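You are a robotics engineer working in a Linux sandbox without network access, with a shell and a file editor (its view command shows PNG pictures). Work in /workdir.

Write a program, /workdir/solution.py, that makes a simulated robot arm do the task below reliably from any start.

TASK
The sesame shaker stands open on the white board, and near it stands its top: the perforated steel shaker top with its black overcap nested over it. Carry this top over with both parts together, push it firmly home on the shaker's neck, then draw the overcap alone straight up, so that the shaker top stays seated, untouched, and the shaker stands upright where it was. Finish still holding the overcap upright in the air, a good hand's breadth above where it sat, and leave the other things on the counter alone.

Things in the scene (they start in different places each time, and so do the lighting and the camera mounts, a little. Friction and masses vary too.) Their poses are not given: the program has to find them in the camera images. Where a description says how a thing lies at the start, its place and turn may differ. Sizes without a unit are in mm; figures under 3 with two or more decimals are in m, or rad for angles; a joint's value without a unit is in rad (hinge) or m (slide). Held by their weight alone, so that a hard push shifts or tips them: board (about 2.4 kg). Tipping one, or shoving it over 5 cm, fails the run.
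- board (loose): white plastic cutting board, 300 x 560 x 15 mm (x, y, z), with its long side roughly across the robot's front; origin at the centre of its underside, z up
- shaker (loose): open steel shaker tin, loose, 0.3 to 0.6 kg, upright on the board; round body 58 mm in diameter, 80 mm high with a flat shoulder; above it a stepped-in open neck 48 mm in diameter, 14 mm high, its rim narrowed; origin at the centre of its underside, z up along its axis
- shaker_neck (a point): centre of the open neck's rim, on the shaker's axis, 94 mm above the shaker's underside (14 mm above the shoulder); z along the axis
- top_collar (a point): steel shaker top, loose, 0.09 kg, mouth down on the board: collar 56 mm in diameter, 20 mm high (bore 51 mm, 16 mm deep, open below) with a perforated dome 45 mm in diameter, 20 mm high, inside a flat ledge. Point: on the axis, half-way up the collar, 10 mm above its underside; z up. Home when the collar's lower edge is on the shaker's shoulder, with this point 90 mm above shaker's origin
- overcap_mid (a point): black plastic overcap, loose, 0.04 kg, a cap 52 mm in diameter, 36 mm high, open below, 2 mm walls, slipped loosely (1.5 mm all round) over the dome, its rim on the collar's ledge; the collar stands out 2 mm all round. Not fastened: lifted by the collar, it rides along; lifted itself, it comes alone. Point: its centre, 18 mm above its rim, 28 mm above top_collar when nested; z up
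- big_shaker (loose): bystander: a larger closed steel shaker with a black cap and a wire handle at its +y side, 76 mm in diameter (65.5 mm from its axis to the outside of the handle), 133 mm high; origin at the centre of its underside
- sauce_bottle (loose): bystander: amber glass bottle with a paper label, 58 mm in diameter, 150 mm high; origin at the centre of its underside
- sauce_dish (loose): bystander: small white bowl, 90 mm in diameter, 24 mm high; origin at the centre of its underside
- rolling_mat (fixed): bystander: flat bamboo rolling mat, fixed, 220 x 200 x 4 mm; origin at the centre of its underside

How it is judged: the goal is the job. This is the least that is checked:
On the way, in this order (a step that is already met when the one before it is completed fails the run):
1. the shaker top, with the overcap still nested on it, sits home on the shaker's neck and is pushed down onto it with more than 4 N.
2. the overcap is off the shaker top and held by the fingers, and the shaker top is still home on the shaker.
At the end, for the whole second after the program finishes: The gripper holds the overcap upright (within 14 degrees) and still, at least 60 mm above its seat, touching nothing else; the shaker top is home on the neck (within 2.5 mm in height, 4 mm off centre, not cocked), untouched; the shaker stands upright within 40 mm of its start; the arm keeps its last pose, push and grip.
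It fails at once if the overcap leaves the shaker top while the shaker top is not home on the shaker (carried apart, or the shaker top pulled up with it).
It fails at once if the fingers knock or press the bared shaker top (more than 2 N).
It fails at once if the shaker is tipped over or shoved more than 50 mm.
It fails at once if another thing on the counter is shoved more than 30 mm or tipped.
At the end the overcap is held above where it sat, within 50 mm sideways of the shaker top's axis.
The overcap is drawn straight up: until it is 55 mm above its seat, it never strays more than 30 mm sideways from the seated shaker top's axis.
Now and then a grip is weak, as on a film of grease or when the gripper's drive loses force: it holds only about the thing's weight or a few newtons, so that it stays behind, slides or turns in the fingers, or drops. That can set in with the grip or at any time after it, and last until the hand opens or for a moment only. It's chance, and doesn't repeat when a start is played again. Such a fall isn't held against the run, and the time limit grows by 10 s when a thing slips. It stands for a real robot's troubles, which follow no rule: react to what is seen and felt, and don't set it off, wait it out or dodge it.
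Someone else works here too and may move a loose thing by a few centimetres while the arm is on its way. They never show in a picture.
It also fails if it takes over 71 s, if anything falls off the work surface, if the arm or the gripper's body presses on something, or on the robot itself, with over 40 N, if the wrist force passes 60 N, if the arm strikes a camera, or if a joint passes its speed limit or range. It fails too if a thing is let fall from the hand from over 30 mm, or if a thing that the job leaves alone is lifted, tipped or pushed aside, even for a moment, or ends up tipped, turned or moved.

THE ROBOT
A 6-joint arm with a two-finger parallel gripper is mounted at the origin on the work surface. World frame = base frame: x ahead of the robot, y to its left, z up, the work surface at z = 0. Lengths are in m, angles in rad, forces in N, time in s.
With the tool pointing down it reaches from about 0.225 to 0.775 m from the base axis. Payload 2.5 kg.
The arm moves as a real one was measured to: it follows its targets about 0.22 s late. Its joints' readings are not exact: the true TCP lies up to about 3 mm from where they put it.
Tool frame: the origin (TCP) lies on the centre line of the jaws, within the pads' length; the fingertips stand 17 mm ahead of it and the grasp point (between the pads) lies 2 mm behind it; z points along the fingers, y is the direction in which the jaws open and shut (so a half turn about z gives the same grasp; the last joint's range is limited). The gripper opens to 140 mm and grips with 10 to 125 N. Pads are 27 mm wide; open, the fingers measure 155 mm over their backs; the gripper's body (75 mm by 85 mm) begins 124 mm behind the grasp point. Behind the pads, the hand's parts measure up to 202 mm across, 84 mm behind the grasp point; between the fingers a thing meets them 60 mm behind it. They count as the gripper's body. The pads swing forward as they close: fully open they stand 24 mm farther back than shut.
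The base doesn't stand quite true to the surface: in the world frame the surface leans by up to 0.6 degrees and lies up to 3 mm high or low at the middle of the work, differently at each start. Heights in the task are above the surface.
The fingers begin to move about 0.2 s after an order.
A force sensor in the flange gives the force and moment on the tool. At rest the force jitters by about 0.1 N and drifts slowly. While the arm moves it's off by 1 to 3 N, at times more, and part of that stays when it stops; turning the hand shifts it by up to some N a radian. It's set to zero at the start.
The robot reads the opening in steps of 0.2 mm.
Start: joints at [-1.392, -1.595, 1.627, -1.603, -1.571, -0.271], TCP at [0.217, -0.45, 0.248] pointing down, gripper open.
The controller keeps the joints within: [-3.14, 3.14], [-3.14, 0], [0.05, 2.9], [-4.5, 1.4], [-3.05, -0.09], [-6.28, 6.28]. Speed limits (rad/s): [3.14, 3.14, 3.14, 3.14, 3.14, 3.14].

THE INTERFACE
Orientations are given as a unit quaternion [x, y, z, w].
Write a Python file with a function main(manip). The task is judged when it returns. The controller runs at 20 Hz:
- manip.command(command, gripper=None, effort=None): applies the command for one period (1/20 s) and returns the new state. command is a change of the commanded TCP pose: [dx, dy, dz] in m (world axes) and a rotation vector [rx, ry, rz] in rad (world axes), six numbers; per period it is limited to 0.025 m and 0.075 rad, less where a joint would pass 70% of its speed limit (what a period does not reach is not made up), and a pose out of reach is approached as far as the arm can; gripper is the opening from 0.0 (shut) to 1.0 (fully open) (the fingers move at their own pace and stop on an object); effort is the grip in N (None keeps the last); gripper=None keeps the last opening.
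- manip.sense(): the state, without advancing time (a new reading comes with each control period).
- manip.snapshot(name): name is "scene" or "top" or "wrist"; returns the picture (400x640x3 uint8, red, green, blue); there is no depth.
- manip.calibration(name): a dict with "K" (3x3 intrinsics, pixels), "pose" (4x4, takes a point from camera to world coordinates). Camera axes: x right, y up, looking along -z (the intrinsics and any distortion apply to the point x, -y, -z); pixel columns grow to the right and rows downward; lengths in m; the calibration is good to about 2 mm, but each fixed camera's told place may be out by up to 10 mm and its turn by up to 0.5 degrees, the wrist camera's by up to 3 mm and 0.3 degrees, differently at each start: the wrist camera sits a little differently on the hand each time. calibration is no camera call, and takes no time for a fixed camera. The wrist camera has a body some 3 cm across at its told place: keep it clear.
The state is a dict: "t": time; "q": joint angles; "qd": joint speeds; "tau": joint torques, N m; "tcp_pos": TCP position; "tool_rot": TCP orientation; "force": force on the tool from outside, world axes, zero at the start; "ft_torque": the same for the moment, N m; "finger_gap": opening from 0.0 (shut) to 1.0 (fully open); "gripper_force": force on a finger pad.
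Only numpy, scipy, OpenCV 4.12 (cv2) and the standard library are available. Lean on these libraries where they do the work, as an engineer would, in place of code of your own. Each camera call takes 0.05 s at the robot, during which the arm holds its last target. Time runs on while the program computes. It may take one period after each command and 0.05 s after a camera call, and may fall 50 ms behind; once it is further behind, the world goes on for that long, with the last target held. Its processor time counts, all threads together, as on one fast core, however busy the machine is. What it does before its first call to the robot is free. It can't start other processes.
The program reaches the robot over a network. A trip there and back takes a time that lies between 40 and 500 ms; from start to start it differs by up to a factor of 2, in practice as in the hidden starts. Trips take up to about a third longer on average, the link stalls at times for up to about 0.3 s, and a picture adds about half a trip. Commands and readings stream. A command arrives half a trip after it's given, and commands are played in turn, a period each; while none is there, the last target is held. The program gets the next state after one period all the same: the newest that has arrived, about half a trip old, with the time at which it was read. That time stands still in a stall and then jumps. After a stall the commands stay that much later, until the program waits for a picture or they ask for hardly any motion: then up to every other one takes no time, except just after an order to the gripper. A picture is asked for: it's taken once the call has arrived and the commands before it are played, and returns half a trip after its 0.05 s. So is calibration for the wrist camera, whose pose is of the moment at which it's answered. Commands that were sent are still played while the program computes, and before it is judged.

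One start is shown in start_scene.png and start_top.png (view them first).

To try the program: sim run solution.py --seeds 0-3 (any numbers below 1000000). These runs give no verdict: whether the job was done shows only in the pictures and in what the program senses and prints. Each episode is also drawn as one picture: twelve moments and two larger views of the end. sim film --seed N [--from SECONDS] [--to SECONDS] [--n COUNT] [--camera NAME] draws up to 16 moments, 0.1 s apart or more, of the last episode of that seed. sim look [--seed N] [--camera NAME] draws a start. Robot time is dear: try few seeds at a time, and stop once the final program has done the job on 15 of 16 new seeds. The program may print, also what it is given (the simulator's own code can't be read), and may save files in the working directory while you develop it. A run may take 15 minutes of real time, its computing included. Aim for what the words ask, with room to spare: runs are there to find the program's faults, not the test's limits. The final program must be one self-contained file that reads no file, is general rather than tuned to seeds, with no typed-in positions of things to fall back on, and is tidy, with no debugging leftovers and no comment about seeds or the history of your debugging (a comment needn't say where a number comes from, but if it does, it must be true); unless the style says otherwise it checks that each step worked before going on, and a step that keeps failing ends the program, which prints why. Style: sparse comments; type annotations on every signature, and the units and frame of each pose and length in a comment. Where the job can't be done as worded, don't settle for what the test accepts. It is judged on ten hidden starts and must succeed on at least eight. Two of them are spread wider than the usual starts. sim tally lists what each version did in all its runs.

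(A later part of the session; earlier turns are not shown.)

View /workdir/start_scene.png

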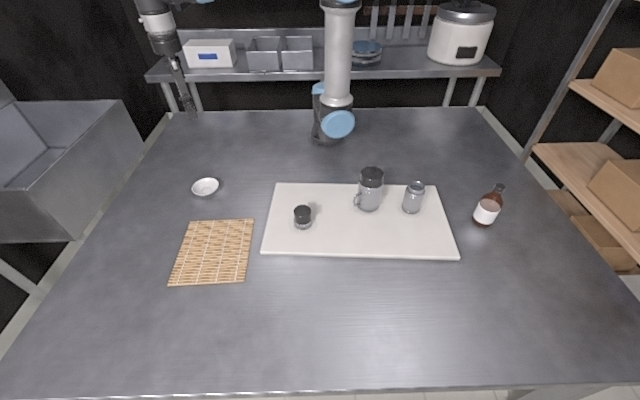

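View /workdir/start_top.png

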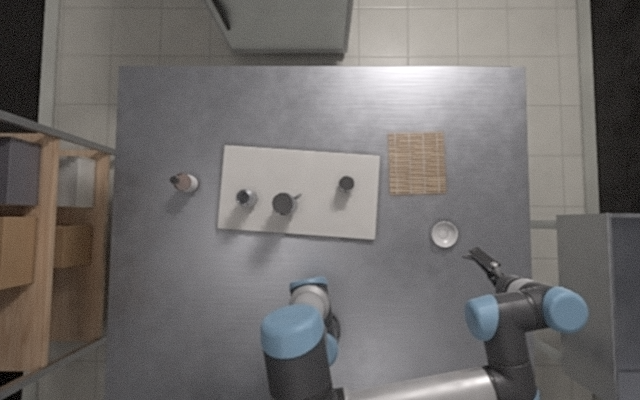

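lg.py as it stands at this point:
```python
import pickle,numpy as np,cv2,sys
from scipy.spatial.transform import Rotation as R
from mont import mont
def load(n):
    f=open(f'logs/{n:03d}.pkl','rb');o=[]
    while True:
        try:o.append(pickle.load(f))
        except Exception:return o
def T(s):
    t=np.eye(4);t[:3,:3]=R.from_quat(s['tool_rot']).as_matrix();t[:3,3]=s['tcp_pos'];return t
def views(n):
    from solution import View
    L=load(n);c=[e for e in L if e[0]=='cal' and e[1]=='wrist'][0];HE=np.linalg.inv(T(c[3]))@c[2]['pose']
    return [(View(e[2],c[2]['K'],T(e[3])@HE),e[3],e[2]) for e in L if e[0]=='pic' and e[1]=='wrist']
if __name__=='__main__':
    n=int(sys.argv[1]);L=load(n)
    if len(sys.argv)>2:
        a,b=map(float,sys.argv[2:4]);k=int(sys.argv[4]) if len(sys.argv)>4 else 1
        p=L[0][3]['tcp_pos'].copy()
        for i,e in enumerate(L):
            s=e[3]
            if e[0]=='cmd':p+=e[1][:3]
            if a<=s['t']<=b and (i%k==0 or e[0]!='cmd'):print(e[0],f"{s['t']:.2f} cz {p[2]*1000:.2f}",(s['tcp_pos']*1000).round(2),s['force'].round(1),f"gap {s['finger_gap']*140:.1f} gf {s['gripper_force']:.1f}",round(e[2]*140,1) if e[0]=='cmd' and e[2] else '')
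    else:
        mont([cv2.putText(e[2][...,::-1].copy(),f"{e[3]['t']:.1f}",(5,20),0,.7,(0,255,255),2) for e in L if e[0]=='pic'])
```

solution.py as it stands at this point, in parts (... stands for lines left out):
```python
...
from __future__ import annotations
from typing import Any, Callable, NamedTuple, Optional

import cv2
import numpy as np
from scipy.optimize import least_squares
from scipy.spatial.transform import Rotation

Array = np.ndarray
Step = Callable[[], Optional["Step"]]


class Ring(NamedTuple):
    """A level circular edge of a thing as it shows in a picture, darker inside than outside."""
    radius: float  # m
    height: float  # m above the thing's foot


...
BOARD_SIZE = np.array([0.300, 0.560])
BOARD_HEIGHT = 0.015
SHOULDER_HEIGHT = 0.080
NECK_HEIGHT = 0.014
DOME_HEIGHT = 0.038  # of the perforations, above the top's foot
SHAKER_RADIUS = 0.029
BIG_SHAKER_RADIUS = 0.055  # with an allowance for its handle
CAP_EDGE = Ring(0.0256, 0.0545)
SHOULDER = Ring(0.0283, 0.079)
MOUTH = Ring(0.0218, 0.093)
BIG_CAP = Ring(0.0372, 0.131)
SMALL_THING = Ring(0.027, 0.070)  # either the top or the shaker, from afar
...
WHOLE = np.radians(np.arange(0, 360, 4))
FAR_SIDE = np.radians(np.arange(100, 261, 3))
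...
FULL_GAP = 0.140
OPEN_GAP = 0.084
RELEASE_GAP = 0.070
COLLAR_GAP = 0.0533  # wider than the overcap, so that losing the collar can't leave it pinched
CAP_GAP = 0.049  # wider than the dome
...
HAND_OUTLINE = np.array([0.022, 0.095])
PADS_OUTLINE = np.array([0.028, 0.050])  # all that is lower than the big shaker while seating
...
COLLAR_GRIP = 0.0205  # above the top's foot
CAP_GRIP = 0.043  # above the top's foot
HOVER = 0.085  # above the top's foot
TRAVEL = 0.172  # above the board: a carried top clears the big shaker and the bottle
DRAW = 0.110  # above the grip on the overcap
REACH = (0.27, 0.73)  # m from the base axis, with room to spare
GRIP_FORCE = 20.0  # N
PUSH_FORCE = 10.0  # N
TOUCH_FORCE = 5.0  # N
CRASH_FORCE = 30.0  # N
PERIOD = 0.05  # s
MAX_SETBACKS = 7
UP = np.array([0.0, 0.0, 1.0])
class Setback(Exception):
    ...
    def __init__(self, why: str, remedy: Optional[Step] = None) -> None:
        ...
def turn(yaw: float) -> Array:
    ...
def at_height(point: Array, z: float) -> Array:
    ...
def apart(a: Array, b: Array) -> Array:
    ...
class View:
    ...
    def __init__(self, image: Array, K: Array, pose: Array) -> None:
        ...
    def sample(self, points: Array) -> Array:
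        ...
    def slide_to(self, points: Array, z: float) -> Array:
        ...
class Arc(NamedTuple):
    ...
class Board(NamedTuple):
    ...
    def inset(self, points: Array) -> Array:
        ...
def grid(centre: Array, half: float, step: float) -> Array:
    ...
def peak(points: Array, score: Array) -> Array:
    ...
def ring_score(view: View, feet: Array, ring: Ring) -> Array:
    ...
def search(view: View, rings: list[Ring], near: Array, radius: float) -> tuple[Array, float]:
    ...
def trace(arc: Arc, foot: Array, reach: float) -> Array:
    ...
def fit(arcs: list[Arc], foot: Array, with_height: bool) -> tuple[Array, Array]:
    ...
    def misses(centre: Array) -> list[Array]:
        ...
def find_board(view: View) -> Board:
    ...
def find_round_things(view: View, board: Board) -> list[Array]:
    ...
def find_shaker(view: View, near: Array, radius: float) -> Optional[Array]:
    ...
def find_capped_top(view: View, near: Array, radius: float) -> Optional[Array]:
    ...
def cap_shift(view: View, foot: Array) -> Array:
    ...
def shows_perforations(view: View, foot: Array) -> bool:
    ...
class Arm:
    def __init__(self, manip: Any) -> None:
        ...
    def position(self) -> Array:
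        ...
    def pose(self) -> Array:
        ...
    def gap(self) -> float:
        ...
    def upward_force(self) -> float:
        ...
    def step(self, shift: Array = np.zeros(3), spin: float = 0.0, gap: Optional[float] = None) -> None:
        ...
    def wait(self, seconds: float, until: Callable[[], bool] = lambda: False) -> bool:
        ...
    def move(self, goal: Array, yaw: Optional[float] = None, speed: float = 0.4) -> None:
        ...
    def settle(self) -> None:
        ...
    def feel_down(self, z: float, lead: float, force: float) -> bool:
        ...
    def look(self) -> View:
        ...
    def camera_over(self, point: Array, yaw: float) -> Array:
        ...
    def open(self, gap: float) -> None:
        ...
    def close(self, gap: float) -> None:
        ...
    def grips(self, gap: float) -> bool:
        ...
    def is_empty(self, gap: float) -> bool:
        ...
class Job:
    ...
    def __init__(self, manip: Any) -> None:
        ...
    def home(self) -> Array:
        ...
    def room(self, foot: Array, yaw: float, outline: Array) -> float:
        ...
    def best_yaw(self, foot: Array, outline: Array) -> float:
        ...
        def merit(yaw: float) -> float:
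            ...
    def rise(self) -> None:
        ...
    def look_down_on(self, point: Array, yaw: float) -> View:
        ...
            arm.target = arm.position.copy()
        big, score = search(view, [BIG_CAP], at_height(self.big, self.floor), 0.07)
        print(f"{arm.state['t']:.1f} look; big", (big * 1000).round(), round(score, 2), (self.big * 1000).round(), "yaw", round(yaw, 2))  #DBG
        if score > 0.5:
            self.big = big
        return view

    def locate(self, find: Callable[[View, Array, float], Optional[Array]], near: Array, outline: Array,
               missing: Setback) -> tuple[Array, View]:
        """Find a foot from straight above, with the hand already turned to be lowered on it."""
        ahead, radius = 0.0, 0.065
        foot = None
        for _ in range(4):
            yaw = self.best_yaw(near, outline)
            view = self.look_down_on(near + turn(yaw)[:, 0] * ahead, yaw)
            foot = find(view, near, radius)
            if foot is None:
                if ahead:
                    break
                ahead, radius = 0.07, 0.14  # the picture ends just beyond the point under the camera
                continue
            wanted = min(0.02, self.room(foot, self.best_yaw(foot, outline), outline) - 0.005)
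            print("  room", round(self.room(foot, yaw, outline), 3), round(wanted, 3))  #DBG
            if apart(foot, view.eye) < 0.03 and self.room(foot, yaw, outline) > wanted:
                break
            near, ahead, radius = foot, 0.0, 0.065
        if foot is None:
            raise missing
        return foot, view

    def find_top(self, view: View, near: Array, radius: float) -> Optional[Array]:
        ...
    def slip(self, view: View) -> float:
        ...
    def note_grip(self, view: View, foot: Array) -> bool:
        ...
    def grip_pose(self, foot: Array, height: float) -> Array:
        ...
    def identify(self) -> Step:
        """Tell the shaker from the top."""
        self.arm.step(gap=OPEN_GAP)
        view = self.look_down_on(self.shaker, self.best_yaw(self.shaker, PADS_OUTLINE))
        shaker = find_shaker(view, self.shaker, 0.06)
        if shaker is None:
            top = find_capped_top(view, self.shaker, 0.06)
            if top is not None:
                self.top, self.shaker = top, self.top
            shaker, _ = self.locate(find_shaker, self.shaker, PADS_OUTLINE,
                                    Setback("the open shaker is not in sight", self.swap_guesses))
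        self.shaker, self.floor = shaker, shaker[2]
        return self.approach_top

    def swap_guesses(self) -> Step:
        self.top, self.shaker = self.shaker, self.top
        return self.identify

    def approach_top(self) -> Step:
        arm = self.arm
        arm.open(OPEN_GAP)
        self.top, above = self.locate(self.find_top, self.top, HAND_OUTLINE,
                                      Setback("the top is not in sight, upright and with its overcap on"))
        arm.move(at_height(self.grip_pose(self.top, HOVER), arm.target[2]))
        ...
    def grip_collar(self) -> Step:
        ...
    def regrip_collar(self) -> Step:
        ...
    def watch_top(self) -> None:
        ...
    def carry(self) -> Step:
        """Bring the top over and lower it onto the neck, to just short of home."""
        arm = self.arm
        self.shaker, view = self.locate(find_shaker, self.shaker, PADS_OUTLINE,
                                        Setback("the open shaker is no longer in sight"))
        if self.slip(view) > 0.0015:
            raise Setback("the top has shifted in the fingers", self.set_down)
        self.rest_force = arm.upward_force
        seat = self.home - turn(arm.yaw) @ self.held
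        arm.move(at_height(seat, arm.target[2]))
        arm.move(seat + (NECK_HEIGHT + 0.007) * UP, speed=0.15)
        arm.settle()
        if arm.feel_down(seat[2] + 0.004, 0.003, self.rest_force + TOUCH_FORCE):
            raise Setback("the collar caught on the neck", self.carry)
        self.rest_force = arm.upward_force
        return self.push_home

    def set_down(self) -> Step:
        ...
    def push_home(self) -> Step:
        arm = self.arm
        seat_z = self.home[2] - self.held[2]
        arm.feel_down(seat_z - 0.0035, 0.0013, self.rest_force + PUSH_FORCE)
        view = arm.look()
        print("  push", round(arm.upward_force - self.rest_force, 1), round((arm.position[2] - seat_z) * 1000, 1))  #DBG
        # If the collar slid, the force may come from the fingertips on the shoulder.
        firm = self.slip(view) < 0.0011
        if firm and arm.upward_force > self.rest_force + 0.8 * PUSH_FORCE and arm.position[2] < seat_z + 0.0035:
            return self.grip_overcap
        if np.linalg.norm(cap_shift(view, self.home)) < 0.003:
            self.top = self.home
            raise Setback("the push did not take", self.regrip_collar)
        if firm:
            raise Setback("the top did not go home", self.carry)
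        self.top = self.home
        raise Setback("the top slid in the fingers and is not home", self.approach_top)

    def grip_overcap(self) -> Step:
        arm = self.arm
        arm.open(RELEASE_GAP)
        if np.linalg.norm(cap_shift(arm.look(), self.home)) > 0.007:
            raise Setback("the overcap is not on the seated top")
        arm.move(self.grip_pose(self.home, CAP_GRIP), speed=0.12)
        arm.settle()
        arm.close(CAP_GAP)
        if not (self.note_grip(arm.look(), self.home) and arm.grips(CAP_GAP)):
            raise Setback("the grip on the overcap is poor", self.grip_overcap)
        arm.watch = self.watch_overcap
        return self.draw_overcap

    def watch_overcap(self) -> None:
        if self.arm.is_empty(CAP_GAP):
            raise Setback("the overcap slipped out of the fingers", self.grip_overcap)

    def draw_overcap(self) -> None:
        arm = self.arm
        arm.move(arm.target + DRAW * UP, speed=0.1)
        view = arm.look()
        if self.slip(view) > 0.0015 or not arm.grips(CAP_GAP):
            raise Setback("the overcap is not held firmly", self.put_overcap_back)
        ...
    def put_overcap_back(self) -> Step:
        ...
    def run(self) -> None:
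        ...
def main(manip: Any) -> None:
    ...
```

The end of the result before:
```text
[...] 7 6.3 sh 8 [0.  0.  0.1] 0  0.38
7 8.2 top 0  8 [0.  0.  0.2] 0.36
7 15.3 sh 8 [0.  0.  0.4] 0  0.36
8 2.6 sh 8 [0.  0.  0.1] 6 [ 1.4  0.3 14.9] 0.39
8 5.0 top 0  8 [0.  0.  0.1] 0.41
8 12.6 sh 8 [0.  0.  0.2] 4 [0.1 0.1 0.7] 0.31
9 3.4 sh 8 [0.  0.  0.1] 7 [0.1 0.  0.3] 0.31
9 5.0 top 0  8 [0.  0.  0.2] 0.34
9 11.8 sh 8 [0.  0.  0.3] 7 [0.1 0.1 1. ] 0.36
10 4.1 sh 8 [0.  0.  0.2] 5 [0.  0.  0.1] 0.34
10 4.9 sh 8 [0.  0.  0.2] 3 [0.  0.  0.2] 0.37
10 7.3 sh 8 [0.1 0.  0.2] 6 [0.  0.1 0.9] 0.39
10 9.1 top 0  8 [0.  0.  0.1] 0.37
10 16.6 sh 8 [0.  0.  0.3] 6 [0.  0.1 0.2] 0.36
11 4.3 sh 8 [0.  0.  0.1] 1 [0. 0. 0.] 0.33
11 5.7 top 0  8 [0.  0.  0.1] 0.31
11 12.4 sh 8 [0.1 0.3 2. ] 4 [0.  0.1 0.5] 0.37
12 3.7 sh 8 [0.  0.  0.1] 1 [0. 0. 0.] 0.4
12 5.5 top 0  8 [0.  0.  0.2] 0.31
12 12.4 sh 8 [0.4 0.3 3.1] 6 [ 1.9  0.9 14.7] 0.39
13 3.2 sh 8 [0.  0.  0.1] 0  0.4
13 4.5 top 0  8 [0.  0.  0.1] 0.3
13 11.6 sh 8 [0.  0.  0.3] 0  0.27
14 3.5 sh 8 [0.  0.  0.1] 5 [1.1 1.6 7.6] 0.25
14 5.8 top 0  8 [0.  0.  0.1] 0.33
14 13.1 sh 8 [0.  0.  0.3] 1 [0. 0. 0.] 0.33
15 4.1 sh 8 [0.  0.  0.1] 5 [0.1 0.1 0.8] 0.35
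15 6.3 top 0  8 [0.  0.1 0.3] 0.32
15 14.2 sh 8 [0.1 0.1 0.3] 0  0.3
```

```bash
cd /workdir; python3 - <<'E'
s=open('solution.py').read()
s=s.replace("feel_down(seat[2] + 0.004, 0.003","feel_down(seat[2] + 0.005, 0.003").replace("arm.position[2] < seat_z + 0.0035","arm.position[2] < seat_z + 0.005")
open('solution.py','w').write(s)
E
cat > inj.txt <<'E'

# name: (stage, trigger(height above stage start, commands since), gap mm, periods (None: till opened))
SC = {
 'stay': ('carry', lambda h, n: n >= 0, 57.0, 14),
 'drop_lift': ('carry', lambda h, n: h > 0.05, 58.0, 5),
 'drop_carry': ('carry', lambda h, n: n >= 36, 58.0, 5),
 'drop_neck': ('carry', lambda h, n: n > 70 and h < 0.115, 58.0, 5),
 'slide': ('carry', lambda h, n: n >= 2, 56.3, 4),
 'weak_push': ('push_home', lambda h, n: n >= 0, 56.0, None),
 'cap_stay': ('draw_overcap', lambda h, n: n >= 0, 54.0, 16),
 'cap_drop': ('draw_overcap', lambda h, n: h > 0.085, 55.0, 5),
 'cap_slide': ('draw_overcap', lambda h, n: n >= 0, 53.0, 9),
}
_stage = {'name': '', 'n': 0, 'h': 0.0}
def _tag(name):
    f = getattr(Job, name)
    def g(self):
        _stage.update(name=name, n=0, h=0.0); return f(self)
    g.__name__ = name; setattr(Job, name, g)
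for _n in ('carry', 'push_home', 'draw_overcap', 'grip_overcap', 'approach_top', 'set_down'): _tag(_n)
class _Inj(_Log):
    def __init__(s, m):
        super().__init__(m); q = open('/workdir/queue.txt').read().split()
        s.name = q[1 + (s.n - int(q[0])) % (len(q) - 1)]; print('inject', s.name); s.left = 0; s.done = False; s.order = None
    def command(s, c, gripper=None, effort=None):
        st, trig, gap, n = SC[s.name]
        if gripper is not None: s.order = gripper; s.left = 0
        if not s.done and _stage['name'] == st and trig(_stage['h'], _stage['n']):
            s.done = True; s.left = n or 9999; gripper = gap / 140
        elif s.left:
            s.left -= 1
            if not s.left: gripper = s.order
        _stage['n'] += 1; _stage['h'] += c[2]
        return super().command(c, gripper, effort)
def main(m):
    np.set_printoptions(precision=4, suppress=True)
    _main(_Inj(m))
E
cat > inject.sh <<'E'
seeds=$1; shift
echo $(ls logs | wc -l) "$@" > queue.txt
cat solution.py wrap.txt inj.txt > devi.py; sim run devi.py --seeds $seeds > o.txt; grep -E "^seed.*:|peaks|log |inject|again|Stop|Done|push [0-9-]|Error|holes|File" o.txt
E
bash inject.sh 20-23 stay drop_lift drop_carry weak_push
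```

```text
seed 20: ran (29.06 s, 0.51 s of it while the program computed)
  peaks (forces smoothed over 0.04 s; joint_speed as a share of its limit): {'wrist_N': 23.83, 'joint_speed': 0.32}
    log 19
    inject weak_push
      push 1.1 -4.1
    18.8 s: the push did not take; trying again
      push 22.1 -0.3
      holes 6
    Done: the top is pushed home and the overcap is held above it.
seed 21: ran (35.41 s, 0.68 s of it while the program computed)
  peaks (forces smoothed over 0.04 s; joint_speed as a share of its limit): {'wrist_N': 15.08, 'joint_speed': 0.35}
    log 18
    inject drop_carry
    12.2 s: the top slipped out of the fingers; trying again
      push 15.7 1.0
      holes 8
    Done: the top is pushed home and the overcap is held above it.
seed 22: ran (32.0 s, 0.57 s of it while the program computed)
  peaks (forces smoothed over 0.04 s; joint_speed as a share of its limit): {'wrist_N': 20.3, 'joint_speed': 0.31}
    log 17
    inject drop_lift
    10.5 s: the top slipped out of the fingers; trying again
      push 21.0 -1.2
      holes 8
    Done: the top is pushed home and the overcap is held above it.
seed 23: ran (37.08 s, 0.47 s of it while the program computed)
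  peaks (forces smoothed over 0.04 s; joint_speed as a share of its limit): {'wrist_N': 15.09, 'joint_speed': 0.35}
    log 16
    inject stay
    12.2 s: the top slipped out of the fingers; trying again
      push 15.7 -1.3
    30.7 s: the grip on the overcap is poor; trying again
      holes 7
    Done: the top is pushed home and the overcap is held above it.
seed 20 drawn, picture: /workdir/pics/film_22_20.png
seed 21 drawn, picture: /workdir/pics/film_22_21.png
seed 22 drawn, picture: /workdir/pics/film_22_22.png
seed 23 drawn, picture: /workdir/pics/film_22_23.png
```

```bash
cd /workdir; sed -n '/^seed 21:/,/^seed 22:/p;/^seed 23:/,$p' o.txt | cut -c1-120; python3 lg.py 18
```

View /workdir/m.png

```text
seed 21: ran (35.41 s, 0.68 s of it while the program computed)
  peaks (forces smoothed over 0.04 s; joint_speed as a share of its limit): {'wrist_N': 15.08, 'joint_speed': 0.35}
  printed:
    log 18
    inject drop_carry
      board Board(centre=array([0.4794, 0.0473, 0.015 ]), yaw=np.float64(-0.20943951023931956)) 0.59142864
    0.0 identify
    4.0 look; big [ 527. -125.   15.] 0.03 [485. -70.  15.] yaw -1.12
      shaker [539.7 133.9  16.5] [1.   0.57] 0.63
    4.0 approach_top
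    5.6 look; big [548. -41.  17.] 0.08 [485. -70.  15.] yaw -1.64
      top [520.9  37.8  14.9] [0.98] 0.8
      room 0.033 0.02
      shift [0.01 1.31 0.  ] [1.] 0.81
      two views [520.7  38.   17.1] [0.9556 1.    ]
    7.3 grip_collar
      shift [-0.48  0.34  0.  ] [0.96] 0.43
      held [ -0.32  -0.68 -20.77] 54.9 19.6
    9.8 carry
    12.2 s: the top slipped out of the fingers; trying again
    12.2 approach_top
    13.7 look; big [ 464. -136.   17.] 0.2 [485. -70.  15.] yaw -1.85
      top [589.5 157.9  14.8] [0.34] 0.42
      top [531. 146.  97.] [0.2] 0.25
    14.9 look; big [553. -52.  17.] 0.06 [485. -70.  15.] yaw -1.85
      top [597.5 147.   14.6] [0.96] 0.69
      room -0.022 0.003
    16.8 look; big [421. -77.  17.] 0.11 [485. -70.  15.] yaw -2.8
      top [596.6 149.3  13.6] [0.97] 0.69
      room 0.008 0.003
      shift [1.63 0.28 0.  ] [1.] 0.72
      two views [596.8 149.4  16.5] [0.8889 1.    ]
    18.4 grip_collar
      shift [ 0.22 -0.02  0.  ] [0.93] 0.23
      held [ -0.06  -0.6  -20.72] 54.6 20.0
    21.0 carry
    23.2 look; big [527. -74.  17.] 0.09 [485. -70.  15.] yaw -2.8
      shaker [536.7 136.6  16. ] [1.   0.31] 0.74
      room 0.101 0.02
      shift [0.07 0.01 0.  ] [0.93] 0.31
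    26.9 push_home
      push 15.7 1.0
      shift [0.18 0.03 0.  ] [0.94] 0.29
    28.5 grip_overcap
      shift [1.59 0.17 0.  ] [1.] 0.62
      shift [1.22 1.19 0.  ] [0.91] 0.41
      held [ -1.44  -1.34 -43.19] 51.6 19.7
    31.6 draw_overcap
      shift [-0.08  0.08  0.  ] [0.89] 0.5
      holes 8
    Done: the top is pushed home and the overcap is held above it.
seed 22: ran (32.0 s, 0.57 s of it while the program computed)
seed 23: ran (37.08 s, 0.47 s of it while the program computed)
  peaks (forces smoothed over 0.04 s; joint_speed as a share of its limit): {'wrist_N': 15.09, 'joint_speed': 0.35}
  printed:
    log 16
    inject stay
      board Board(centre=array([0.5501, 0.0583, 0.015 ]), yaw=np.float64(-0.03490658503988659)) 0.5696456
    0.0 identify
    4.3 look; big [462. 123.  15.] 0.22 [484.  79.  15.] yaw -1.12
      shaker [519.9 246.8  18.9] [1.   0.67] 0.65
    4.3 approach_top
    6.6 look; big [492.  76.  19.] 0.36 [484.  79.  15.] yaw -1.12
      top [558.4 -86.2  19.1] [1.] 0.82
      room 0.092 0.02
      shift [-0.38  0.74  0.  ] [1.] 0.83
      two views [558.3 -86.2  20.6] [0.9778 1.    ]
    8.6 grip_collar
      shift [-0.56 -0.25  0.  ] [0.94] 0.51
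      held [ -0.13  -0.73 -20.76] 54.9 19.7
    11.2 carry
    12.2 s: the top slipped out of the fingers; trying again
    12.2 approach_top
    13.9 look; big [490.  76.  19.] 0.32 [484.  79.  15.] yaw -1.12
      top [557.3 -86.3  19.2] [1.] 0.83
      room 0.093 0.02
      shift [-0.29  0.23  0.  ] [1.] 0.83
      two views [557.2 -86.2  19.7] [0.9778 1.    ]
    15.6 grip_collar
      shift [0.11 0.35 0.  ] [0.96] 0.52
      held [ -0.38  -0.58 -20.75] 54.9 19.7
    18.2 carry
    21.8 look; big [439. 130.  19.] 0.21 [484.  79.  15.] yaw -1.12
      shaker [519.9 246.8  19.1] [1.   0.61] 0.66
      room 0.066 0.02
      shift [ 0.22 -0.05  0.  ] [0.96] 0.38
    25.4 push_home
      push 15.7 -1.3
      shift [-0.13 -0.    0.  ] [0.94] 0.47
    27.6 grip_overcap
      shift [ 0.66 -0.54  0.  ] [1.] 0.73
      shift [-0.24 -1.46  0.  ] [0.94] 0.61
      held [  1.2   -1.45 -43.02] 51.9 1.1
    30.7 s: the grip on the overcap is poor; trying again
    30.7 grip_overcap
      shift [-0.26 -1.46  0.  ] [1.] 0.8
      shift [ 0.63 -1.1   0.  ] [0.96] 0.62
      held [  1.24  -1.46 -43.14] 51.1 20.0
    33.3 draw_overcap
      shift [ 0.17 -0.09  0.  ] [0.93] 0.62
      holes 7
    Done: the top is pushed home and the overcap is held above it.
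seed 20 drawn, picture: /workdir/pics/film_22_20.png
seed 21 drawn, picture: /workdir/pics/film_22_21.png
seed 22 drawn, picture: /workdir/pics/film_22_22.png
seed 23 drawn, picture: /workdir/pics/film_22_23.png
4 run
```

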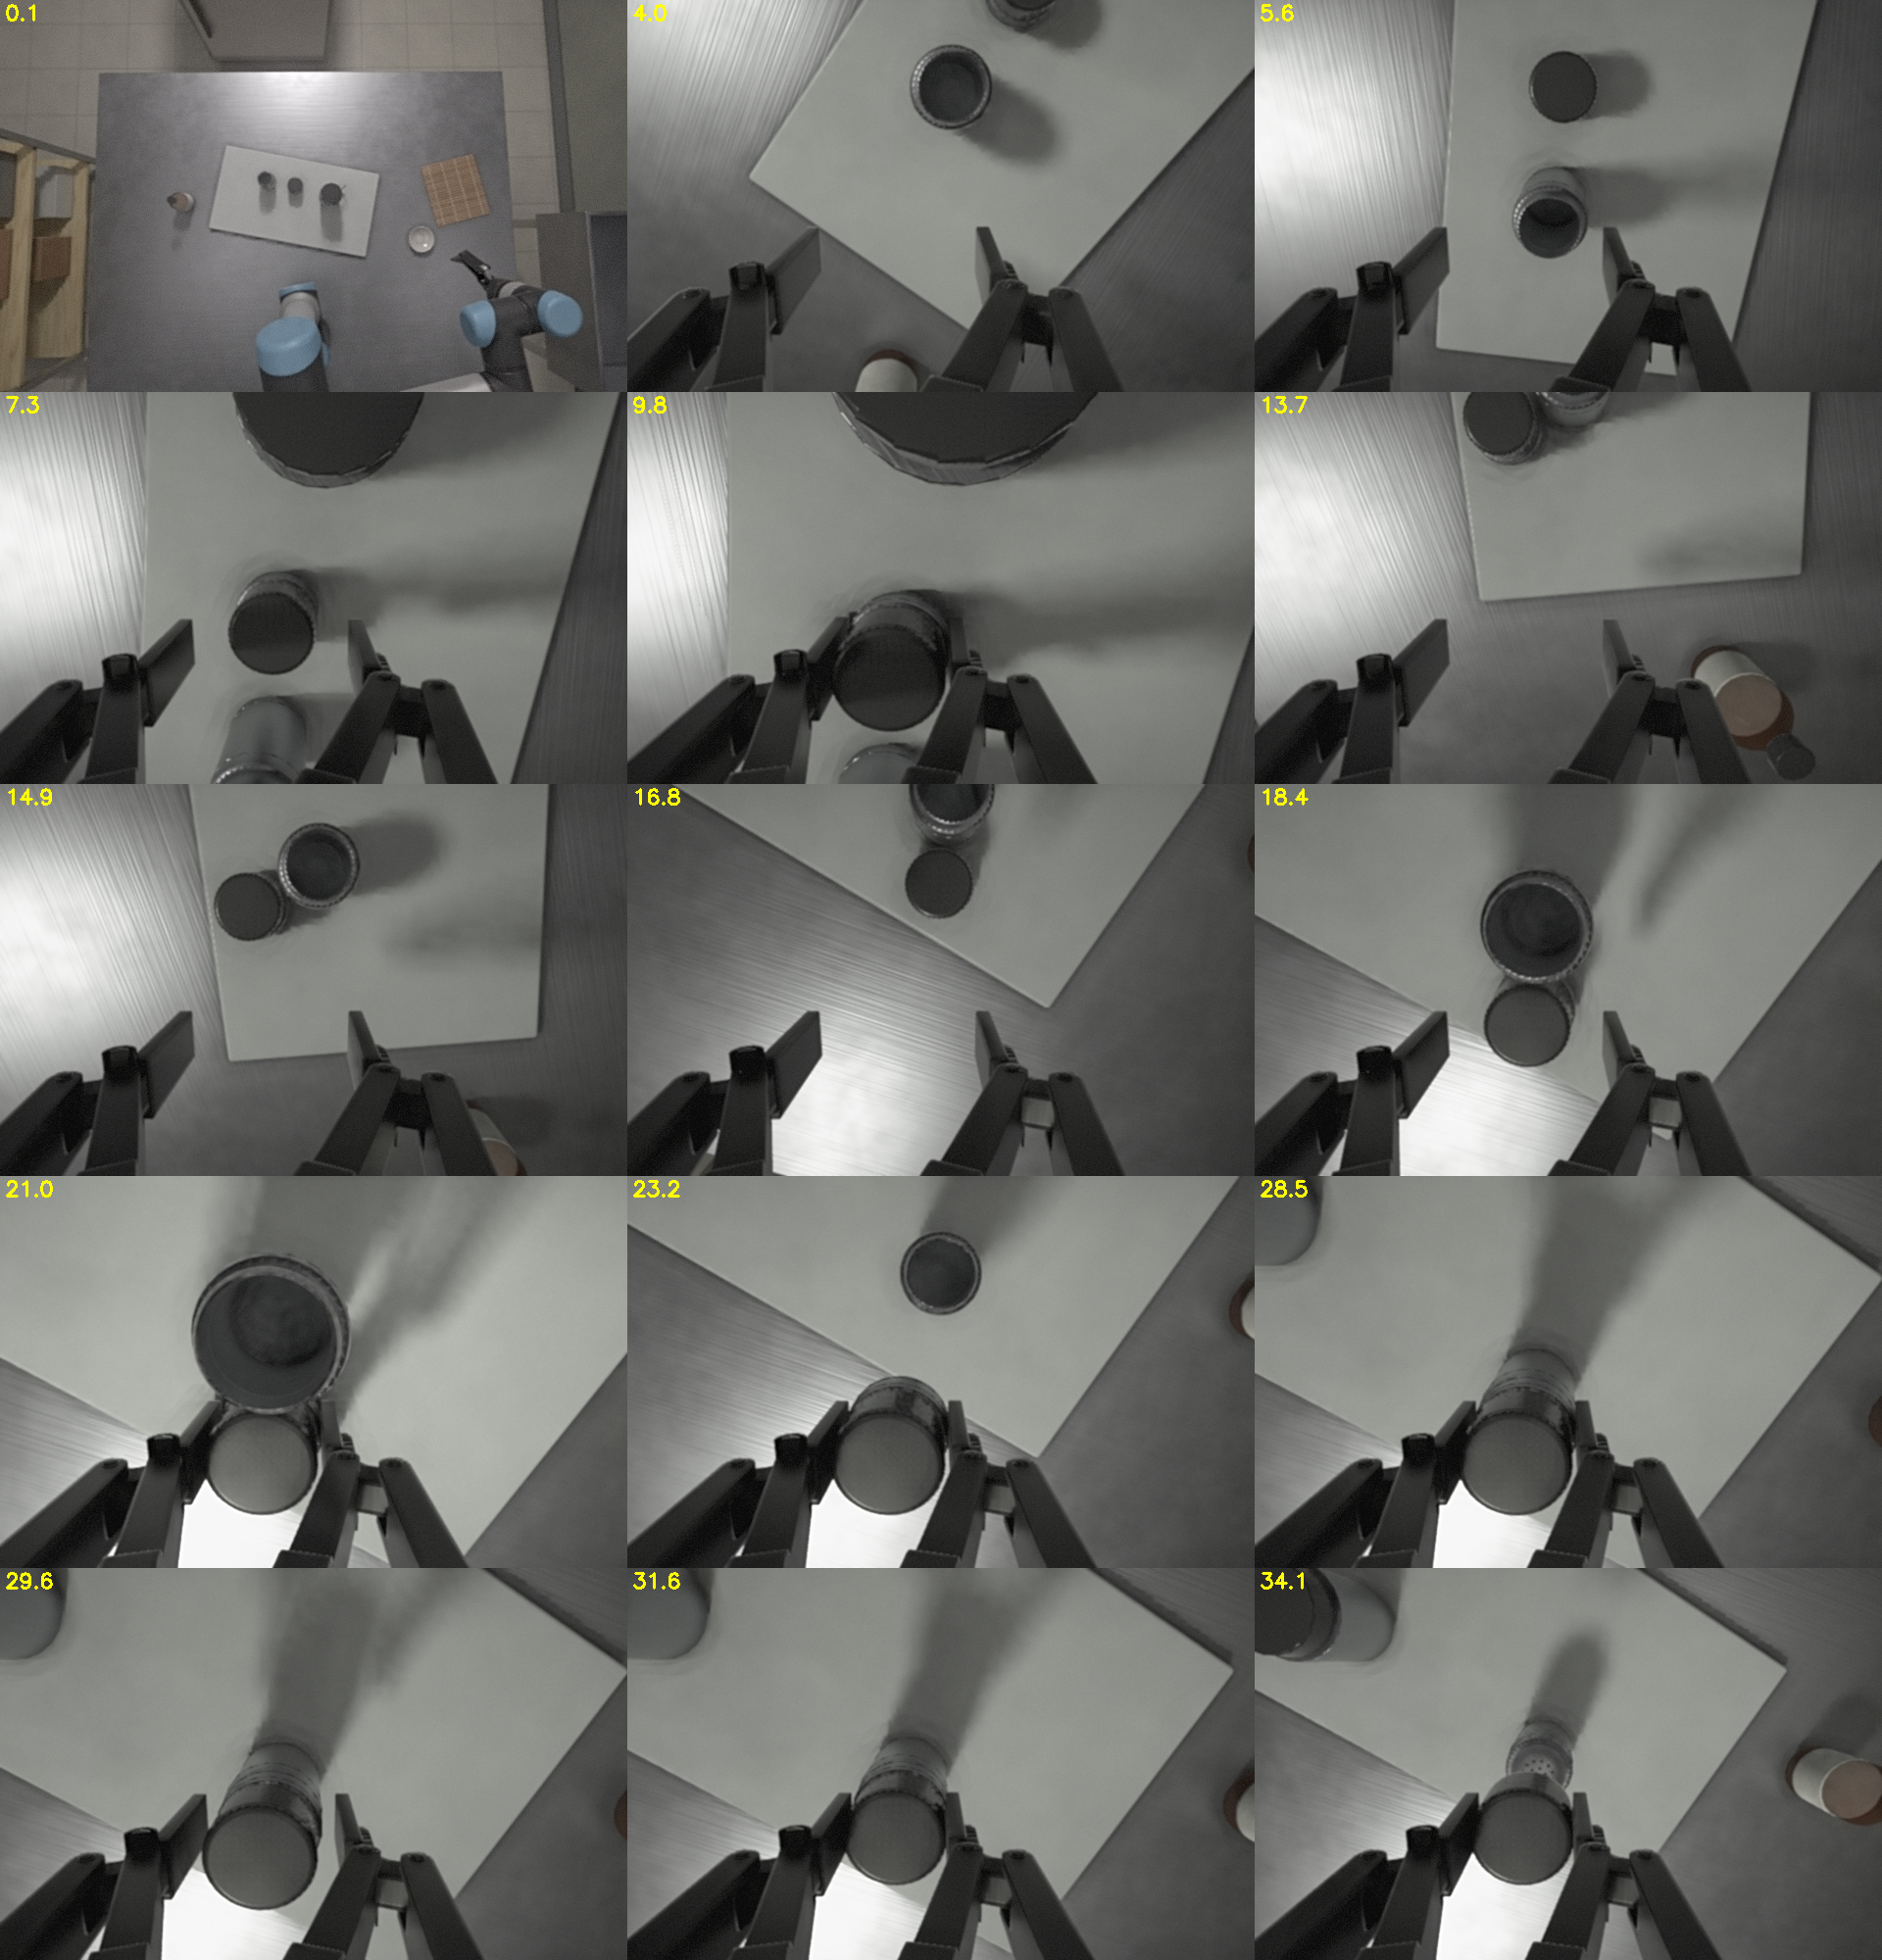

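```bash
cd /workdir; python3 - <<'E'
s=open('solution.py').read()
a=s.index('    def locate(');b=s.index('    def slip(')
s=s[:a]+'''    def spot(self, find: Finder, near: Array, yaw: float) -> tuple[Optional[Array], View]:
        """Look for a foot from above near, then from ahead of it and from behind it."""
        for ahead in (0.0, 0.08, -0.10):
            view = self.look_down_on(near + turn(yaw)[:, 0] * ahead, yaw)
            for radius in (0.065, 0.16):
                foot = find(view, near, radius)
                if foot is not None:
                    return foot, view
        return None, view

    def locate(self, find: Finder, near: Array, outline: Array, missing: Setback) -> tuple[Array, View]:
        """Find a foot from straight above, with the hand already turned to be lowered on it."""
        for _ in range(3):
            yaw = self.best_yaw(near, outline)
            near, view = self.spot(find, near, yaw)
            if near is None:
                raise missing
            enough = min(0.02, self.room(near, self.best_yaw(near, outline), outline) - 0.005)
            print("  room", round(self.room(near, yaw, outline), 3), round(enough, 3))  #DBG
            if apart(near, view.eye) < 0.03 and self.room(near, yaw, outline) > enough:
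                break
        return near, view

    def find_top(self, view: View, near: Array, radius: float) -> Optional[Array]:
        """The capped top on the board or the counter or, failing that, on the shaker."""
        foot = find_capped_top(view, at_height(near, self.floor - BOARD_HEIGHT / 3), radius)
        if foot is not None and apart(foot, self.shaker) > 0.04:  # else it's the shaker's mouth
            return foot
        return find_capped_top(view, self.home + NECK_HEIGHT / 2 * UP, 0.02)

'''+s[b:]
s=s.replace('Step = Callable[[], Optional["Step"]]\n','Step = Callable[[], Optional["Step"]]\nFinder = Callable[["View", Array, float], Optional[Array]]\n')
s=s.replace("""            shaker, _ = self.locate(find_shaker, self.shaker, PADS_OUTLINE,
                                    Setback("the open shaker is not in sight", self.swap_guesses))
""","""            shaker, _ = self.locate(find_shaker, self.shaker, PADS_OUTLINE,
                                    Setback("the open shaker is not in sight", self.swap_guesses))
""")
open('solution.py','w').write(s)
E
bash inject.sh 24-28 slide drop_neck cap_stay cap_drop cap_slide
```

```text
seed 24: ran (29.89 s, 0.62 s of it while the program computed)
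  peaks (forces smoothed over 0.04 s; joint_speed as a share of its limit): {'wrist_N': 21.1, 'joint_speed': 0.43}
    log 22
    inject cap_stay
      push 20.9 -1.3
    21.7 s: the overcap slipped out of the fingers; trying again
      holes 7
    Done: the top is pushed home and the overcap is held above it.
seed 25: ran (29.73 s, 0.61 s of it while the program computed)
  peaks (forces smoothed over 0.04 s; joint_speed as a share of its limit): {'wrist_N': 19.16, 'joint_speed': 0.3}
    log 23
    inject cap_drop
      push 19.2 0.1
    21.8 s: the overcap slipped out of the fingers; trying again
      holes 9
    Done: the top is pushed home and the overcap is held above it.
seed 26: ran (29.28 s, 0.64 s of it while the program computed)
  peaks (forces smoothed over 0.04 s; joint_speed as a share of its limit): {'wrist_N': 21.36, 'joint_speed': 0.39}
    log 21
    inject drop_neck
    15.4 s: the top slipped out of the fingers; trying again
      push 20.0 0.7
      holes 8
    Done: the top is pushed home and the overcap is held above it.
seed 27: ran (34.75 s, 0.58 s of it while the program computed)
  peaks (forces smoothed over 0.04 s; joint_speed as a share of its limit): {'wrist_N': 13.6, 'joint_speed': 0.32}
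    log 20
    inject slide
    10.0 s: the top slipped out of the fingers; trying again
      push 14.8 -0.6
    28.5 s: the grip on the overcap is poor; trying again
      holes 6
    Done: the top is pushed home and the overcap is held above it.
seed 28: ran (33.08 s, 0.42 s of it while the program computed)
  peaks (forces smoothed over 0.04 s; joint_speed as a share of its limit): {'wrist_N': 26.47, 'joint_speed': 0.38}
    log 24
    inject cap_slide
      push 17.6 0.9
    23.6 s: the overcap is not held firmly; trying again
      holes 8
    Done: the top is pushed home and the overcap is held above it.
seed 24 drawn, picture: /workdir/pics/film_27_24.png
seed 25 drawn, picture: /workdir/pics/film_27_25.png
seed 26 drawn, picture: /workdir/pics/film_27_26.png
seed 27 drawn, picture: /workdir/pics/film_27_27.png
seed 28 drawn, picture: /workdir/pics/film_27_28.png
```

```bash
cd /workdir; sed -n '/^seed 25:/,$p' o.txt | grep -v look| cut -c1-120; python3 lg.py 24 23.5 29.5 3
```

View /workdir/pics/film_27_25.png

```text
seed 25: ran (29.73 s, 0.61 s of it while the program computed)
  peaks (forces smoothed over 0.04 s; joint_speed as a share of its limit): {'wrist_N': 19.16, 'joint_speed': 0.3}
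  printed:
    log 23
    inject cap_drop
      board Board(centre=array([ 0.5264, -0.136 ,  0.015 ]), yaw=np.float64(0.10471975511965978)) 0.38983783
    0.0 identify
      shaker [475.8 -71.3  15.5] [0.98 0.79] 0.62
    3.3 approach_top
      top [503.2  59.3  12.6] [0.91] 0.8
      room 0.055 0.02
      shift [-1.14  0.74  0.  ] [1.] 0.76
      two views [502.7  59.1  14.9] [0.7444 0.9074]
    6.5 grip_collar
      shift [0.59 0.8  0.  ] [0.93] 0.39
      held [ -0.55   0.74 -20.71] 54.7 19.7
    9.0 carry
      shaker [475.6 -71.6  15.4] [0.97 0.71] 0.58
      room 0.1 0.02
      shift [-0.12  0.03  0.  ] [0.94] 0.35
    14.9 push_home
      push 19.2 0.1
      shift [-0.14  0.07  0.  ] [0.94] 0.43
    16.8 grip_overcap
      shift [0.34 0.07 0.  ] [1.] 0.67
      shift [ 0.46 -0.08  0.  ] [0.89] 0.53
      held [  0.18   1.04 -43.18] 51.3 19.7
    20.0 draw_overcap
    21.8 s: the overcap slipped out of the fingers; trying again
    21.8 grip_overcap
      shift [1.03 0.72 0.  ] [1.] 0.8
      shift [-0.12  0.42  0.  ] [0.87] 0.5
      held [ -0.52   1.06 -43.16] 51.1 19.7
    26.0 draw_overcap
      shift [-0.09  0.05  0.  ] [0.89] 0.52
      holes 9
    Done: the top is pushed home and the overcap is held above it.
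seed 26: ran (29.28 s, 0.64 s of it while the program computed)
  peaks (forces smoothed over 0.04 s; joint_speed as a share of its limit): {'wrist_N': 21.36, 'joint_speed': 0.39}
  printed:
    log 21
    inject drop_neck
      board Board(centre=array([0.4509, 0.0146, 0.015 ]), yaw=np.float64(0.06981317007977318)) 0.6132163
    0.0 identify
      shaker [402.3 132.8  11.9] [0.86 0.89] 0.58
    4.0 approach_top
      top [ 516.3 -153.8   11.6] [0.99] 0.81
      room 0.05 0.02
      shift [-0.94  1.04  0.  ] [1.] 0.81
      two views [ 515.9 -153.7   13.7] [0.8889 1.    ]
    7.8 grip_collar
      shift [-0.07  0.08  0.  ] [0.98] 0.5
      held [ -0.22  -0.09 -20.73] 54.9 19.7
    10.4 carry
      shaker [401.9 132.6  11.8] [0.81 0.71] 0.49
      room 0.053 0.02
      shift [-0.14  0.06  0.  ] [0.98] 0.37
    15.4 s: the top slipped out of the fingers; trying again
    15.4 approach_top
      top [408.6 136.6  18.8] [0.36] 0.33
      top [401.5 132.8  92.8] [0.96] 0.8
      room 0.059 0.02
      shift [-0.31 -0.11  0.  ] [1.] 0.78
      two views [401.4 132.8  92.8] [0.9444 1.    ]
    18.8 grip_collar
      shift [0.43 0.49 0.  ] [0.94] 0.42
      held [ -0.21   0.44 -20.72] 55.0 19.8
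    21.4 push_home
      push 20.0 0.7
      shift [-0.11  0.02  0.  ] [0.93] 0.41
    22.4 grip_overcap
      shift [0.34 1.22 0.  ] [1.] 0.62
      shift [-0.79  0.22  0.  ] [0.93] 0.52
      held [ -0.72  -0.14 -43.15] 51.3 19.6
    25.5 draw_overcap
      shift [-0.01 -0.01  0.  ] [0.93] 0.54
      holes 8
    Done: the top is pushed home and the overcap is held above it.
seed 27: ran (34.75 s, 0.58 s of it while the program computed)
  peaks (forces smoothed over 0.04 s; joint_speed as a share of its limit): {'wrist_N': 13.6, 'joint_speed': 0.32}
  printed:
    log 20
    inject slide
      board Board(centre=array([ 0.5474, -0.0653,  0.015 ]), yaw=np.float64(-0.10471975511965978)) 0.5913446
    0.0 identify
      shaker [ 584.1 -220.2   16.2] [0.93 0.72] 0.57
    2.9 approach_top
      top [593.5 132.8  15.9] [0.99] 0.83
      room 0.047 0.02
      shift [-0.57  0.71  0.  ] [1.] 0.81
      two views [593.4 132.8  17.6] [0.9778 1.    ]
    6.9 grip_collar
      shift [-1.82 -0.75  0.  ] [0.96] 0.47
      held [ -0.6   -2.07 -20.76] 54.7 19.9
    9.4 carry
    10.0 s: the top slipped out of the fingers; trying again
    10.0 approach_top
      top [590.6 131.1  15.5] [1.] 0.82
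      room 0.055 0.02
      shift [-0.49  1.05  0.  ] [1.] 0.8
      two views [590.5 131.2  17.6] [1. 1.]
    13.9 grip_collar
      shift [-0.43  0.28  0.  ] [0.98] 0.49
      held [ -0.53  -2.41 -20.78] 54.9 19.7
    16.5 carry
      shaker [ 584.1 -220.5   16. ] [0.89 0.68] 0.54
      room 0.036 0.02
      shift [0.15 0.1  0.  ] [0.94] 0.46
    23.3 push_home
      push 14.8 -0.6
      shift [-0.06  0.13  0.  ] [0.98] 0.47
    25.3 grip_overcap
      shift [ 0.48 -0.36  0.  ] [1.] 0.74
      shift [ 0.96 -1.73  0.  ] [0.89] 0.6
      held [  1.86  -3.12 -43.  ] 51.9 1.2
    28.5 s: the grip on the overcap is poor; trying again
    28.5 grip_overcap
      shift [ 0.95 -1.9   0.  ] [1.] 0.79
      shift [ 1.46 -1.38  0.  ] [0.93] 0.59
      held [  1.93  -3.23 -43.17] 51.1 19.8
    31.0 draw_overcap
      shift [0.22 0.12 0.  ] [0.85] 0.56
      holes 6
    Done: the top is pushed home and the overcap is held above it.
seed 28: ran (33.08 s, 0.42 s of it while the program computed)
  peaks (forces smoothed over 0.04 s; joint_speed as a share of its limit): {'wrist_N': 26.47, 'joint_speed': 0.38}
  printed:
    log 24
    inject cap_slide
      board Board(centre=array([0.4773, 0.1203, 0.015 ]), yaw=np.float64(0.3839724354387525)) 0.599532
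    0.0 identify
      shaker [473.1 237.   17.2] [0.89 0.71] 0.54
    4.3 approach_top
      top [477.1 122.8  14.4] [0.93] 0.8
      room 0.061 0.02
      shift [-0.39  1.91  0.  ] [1.] 0.81
      two views [476.7 122.9  17.8] [0.7889 1.    ]
    7.5 grip_collar
      shift [0.07 0.36 0.  ] [0.96] 0.5
      held [ -0.38  -0.03 -20.76] 55.0 19.7
    10.0 carry
      shaker [472.2 236.7  17. ] [0.86 0.59] 0.54
      room 0.108 0.02
      shift [ 0.02 -0.04  0.  ] [0.98] 0.45
    16.3 push_home
      push 17.6 0.9
      shift [0.01 0.06 0.  ] [0.98] 0.49
    18.0 grip_overcap
      shift [0.53 0.94 0.  ] [1.] 0.79
      shift [0.09 0.66 0.  ] [0.93] 0.55
      held [ -0.63   0.11 -43.17] 51.3 19.9
    21.2 draw_overcap
      shift [ 0.15 -9.39  0.  ] [0.65] 0.65
    23.6 s: the overcap is not held firmly; trying again
    23.6 put_overcap_back
    26.3 grip_overcap
      shift [0.89 0.81 0.  ] [1.] 0.81
      shift [0.   0.57 0.  ] [0.94] 0.54
      held [ -0.55   0.13 -43.17] 51.1 19.9
    29.3 draw_overcap
      shift [-0.07 -0.01  0.  ] [0.94] 0.55
      holes 8
    Done: the top is pushed home and the overcap is held above it.
seed 24 drawn, picture: /workdir/pics/film_27_24.png
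seed 25 drawn, picture: /workdir/pics/film_27_25.png
seed 26 drawn, picture: /workdir/pics/film_27_26.png
seed 27 drawn, picture: /workdir/pics/film_27_27.png
seed 28 drawn, picture: /workdir/pics/film_27_28.png
5 run
pic 23.63 cz 250.01 [472.19 236.67 249.95] [-0.4 -0.2 -0.4] gap 50.7 gf 20.8 
cmd 23.73 cz 248.43 [472.19 236.67 249.96] [-0.4 -0.4 -0.3] gap 50.7 gf 20.8 
cmd 23.88 cz 240.48 [472.22 236.67 249.49] [-0.2 -0.1  0.4] gap 50.7 gf 20.8 
cmd 24.03 cz 227.06 [472.26 236.68 245.61] [-0.5 -0.3  0.1] gap 50.7 gf 20.8 
cmd 24.18 cz 210.41 [472.34 236.7  236.59] [-0.4 -0.7  1. ] gap 50.7 gf 20.8 
cmd 24.33 cz 193.28 [472.4  236.72 223.03] [-0.5 -0.2  1. ] gap 50.7 gf 20.8 
cmd 24.48 cz 178.50 [472.43 236.72 206.98] [-0.2 -0.6  0.2] gap 50.7 gf 20.8 
cmd 24.63 cz 168.53 [472.39 236.71 191.01] [-0.3 -0.4 -0.3] gap 50.7 gf 20.8 
cmd 24.78 cz 165.01 [472.29 236.69 177.8 ] [ 0.  -0.2  0.2] gap 50.7 gf 20.8 
cmd 24.93 cz 165.01 [472.19 236.67 169.79] [-0.   0.  -0.2] gap 50.7 gf 20.8 
cmd 25.08 cz 165.01 [472.16 236.66 166.25] [-0.5 -0.2  0. ] gap 50.7 gf 20.8 
cmd 25.23 cz 165.01 [472.18 236.67 165.34] [ 0.  -0.3  0.2] gap 50.7 gf 20.8 
cmd 25.38 cz 163.21 [472.18 236.67 165.04] [-0.5 -0.5  0.2] gap 50.7 gf 20.8 
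cmd 25.52 cz 161.62 [472.2  236.67 164.3 ] [-0.4 -0.4  0.2] gap 50.7 gf 20.8 
cmd 25.68 cz 160.29 [472.18 236.67 162.8 ] [-0.5 -0.6  0. ] gap 50.7 gf 20.8 
cmd 25.83 cz 158.96 [472.18 236.67 161.41] [-0.5  0.1  0. ] gap 50.7 gf 20.8 
cmd 25.98 cz 157.48 [472.18 236.67 160.01] [-0.2 -0.3 -0.1] gap 50.7 gf 20.8 
cmd 26.13 cz 156.09 [472.19 236.67 158.61] [-0.5 -0.2 -0.2] gap 50.7 gf 20.8 
cmd 26.28 cz 154.77 [472.34 236.7  157.43] [-1.7 -1.1  7.2] gap 50.7 gf 21.4 
cmd 26.43 cz 154.77 [472.8  236.82 157.14] [-5.1 -1.8 21.6] gap 50.7 gf 22.5 
cmd 26.58 cz 154.77 [472.63 236.81 156.25] [-0.4 -0.9 -0.1] gap 58.6 gf 0.0 
cmd 26.73 cz 154.77 [472.2  236.68 154.89] [-0.4 -0.4  0.5] gap 70.1 gf 0.0 
cmd 26.88 cz 154.77 [472.21 236.67 154.8 ] [-0.3 -0.2  0.7] gap 70.1 gf 0.0 
cmd 27.02 cz 154.77 [472.21 236.67 154.78] [-0.3 -0.4  0.5] gap 70.1 gf 0.0 
cmd 27.18 cz 154.77 [472.21 236.67 154.77] [-0.3 -0.4  0.5] gap 70.1 gf 0.0 
pic 27.32 cz 154.77 [472.21 236.67 154.77] [-0.2 -0.3  0.6] gap 70.1 gf 0.0 
cmd 27.42 cz 147.39 [472.21 236.67 154.77] [-0.3 -0.6  0.4] gap 70.1 gf 0.0 
cmd 27.57 cz 140.01 [472.29 236.7  152.54] [-0.1 -0.4  1.1] gap 70.1 gf 0.0 
cmd 27.72 cz 140.01 [472.12 236.65 145.39] [-0.4 -0.2  0.1] gap 70.1 gf 0.0 
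cmd 27.88 cz 140.01 [472.06 236.63 141.46] [-0.6  0.   0.8] gap 70.1 gf 0.0 
cmd 28.02 cz 140.01 [472.07 236.64 140.4 ] [-0.2  0.1  1.3] gap 70.1 gf 0.0 
cmd 28.18 cz 140.01 [472.08 236.64 140.12] [-0.  0.  1.] gap 70.1 gf 0.0 58.3
cmd 28.32 cz 140.01 [472.08 236.64 140.03] [ 0.1 -0.   0.6] gap 62.8 gf 0.0 54.3
cmd 28.48 cz 140.01 [472.08 236.64 140.01] [-0.2  0.   0.9] gap 57.0 gf 0.0 50.3
cmd 28.62 cz 140.01 [472.09 236.64 140.02] [-0.1  0.   0.9] gap 53.0 gf 0.0 
cmd 28.77 cz 140.01 [472.19 236.67 140.18] [0.2 0.4 2.9] gap 51.1 gf 19.9 
cmd 28.93 cz 140.01 [472.19 236.67 140.19] [0.3 0.1 2.7] gap 51.1 gf 19.9 
cmd 29.07 cz 140.01 [472.19 236.67 140.18] [0.  0.2 2.7] gap 51.1 gf 19.9 
pic 29.32 cz 140.01 [472.19 236.67 140.18] [ 0.1 -0.3  2.6] gap 51.1 gf 19.9 
cmd 29.47 cz 141.99 [472.19 236.67 140.19] [0.4 0.2 2.4] gap 51.1 gf 19.9
```

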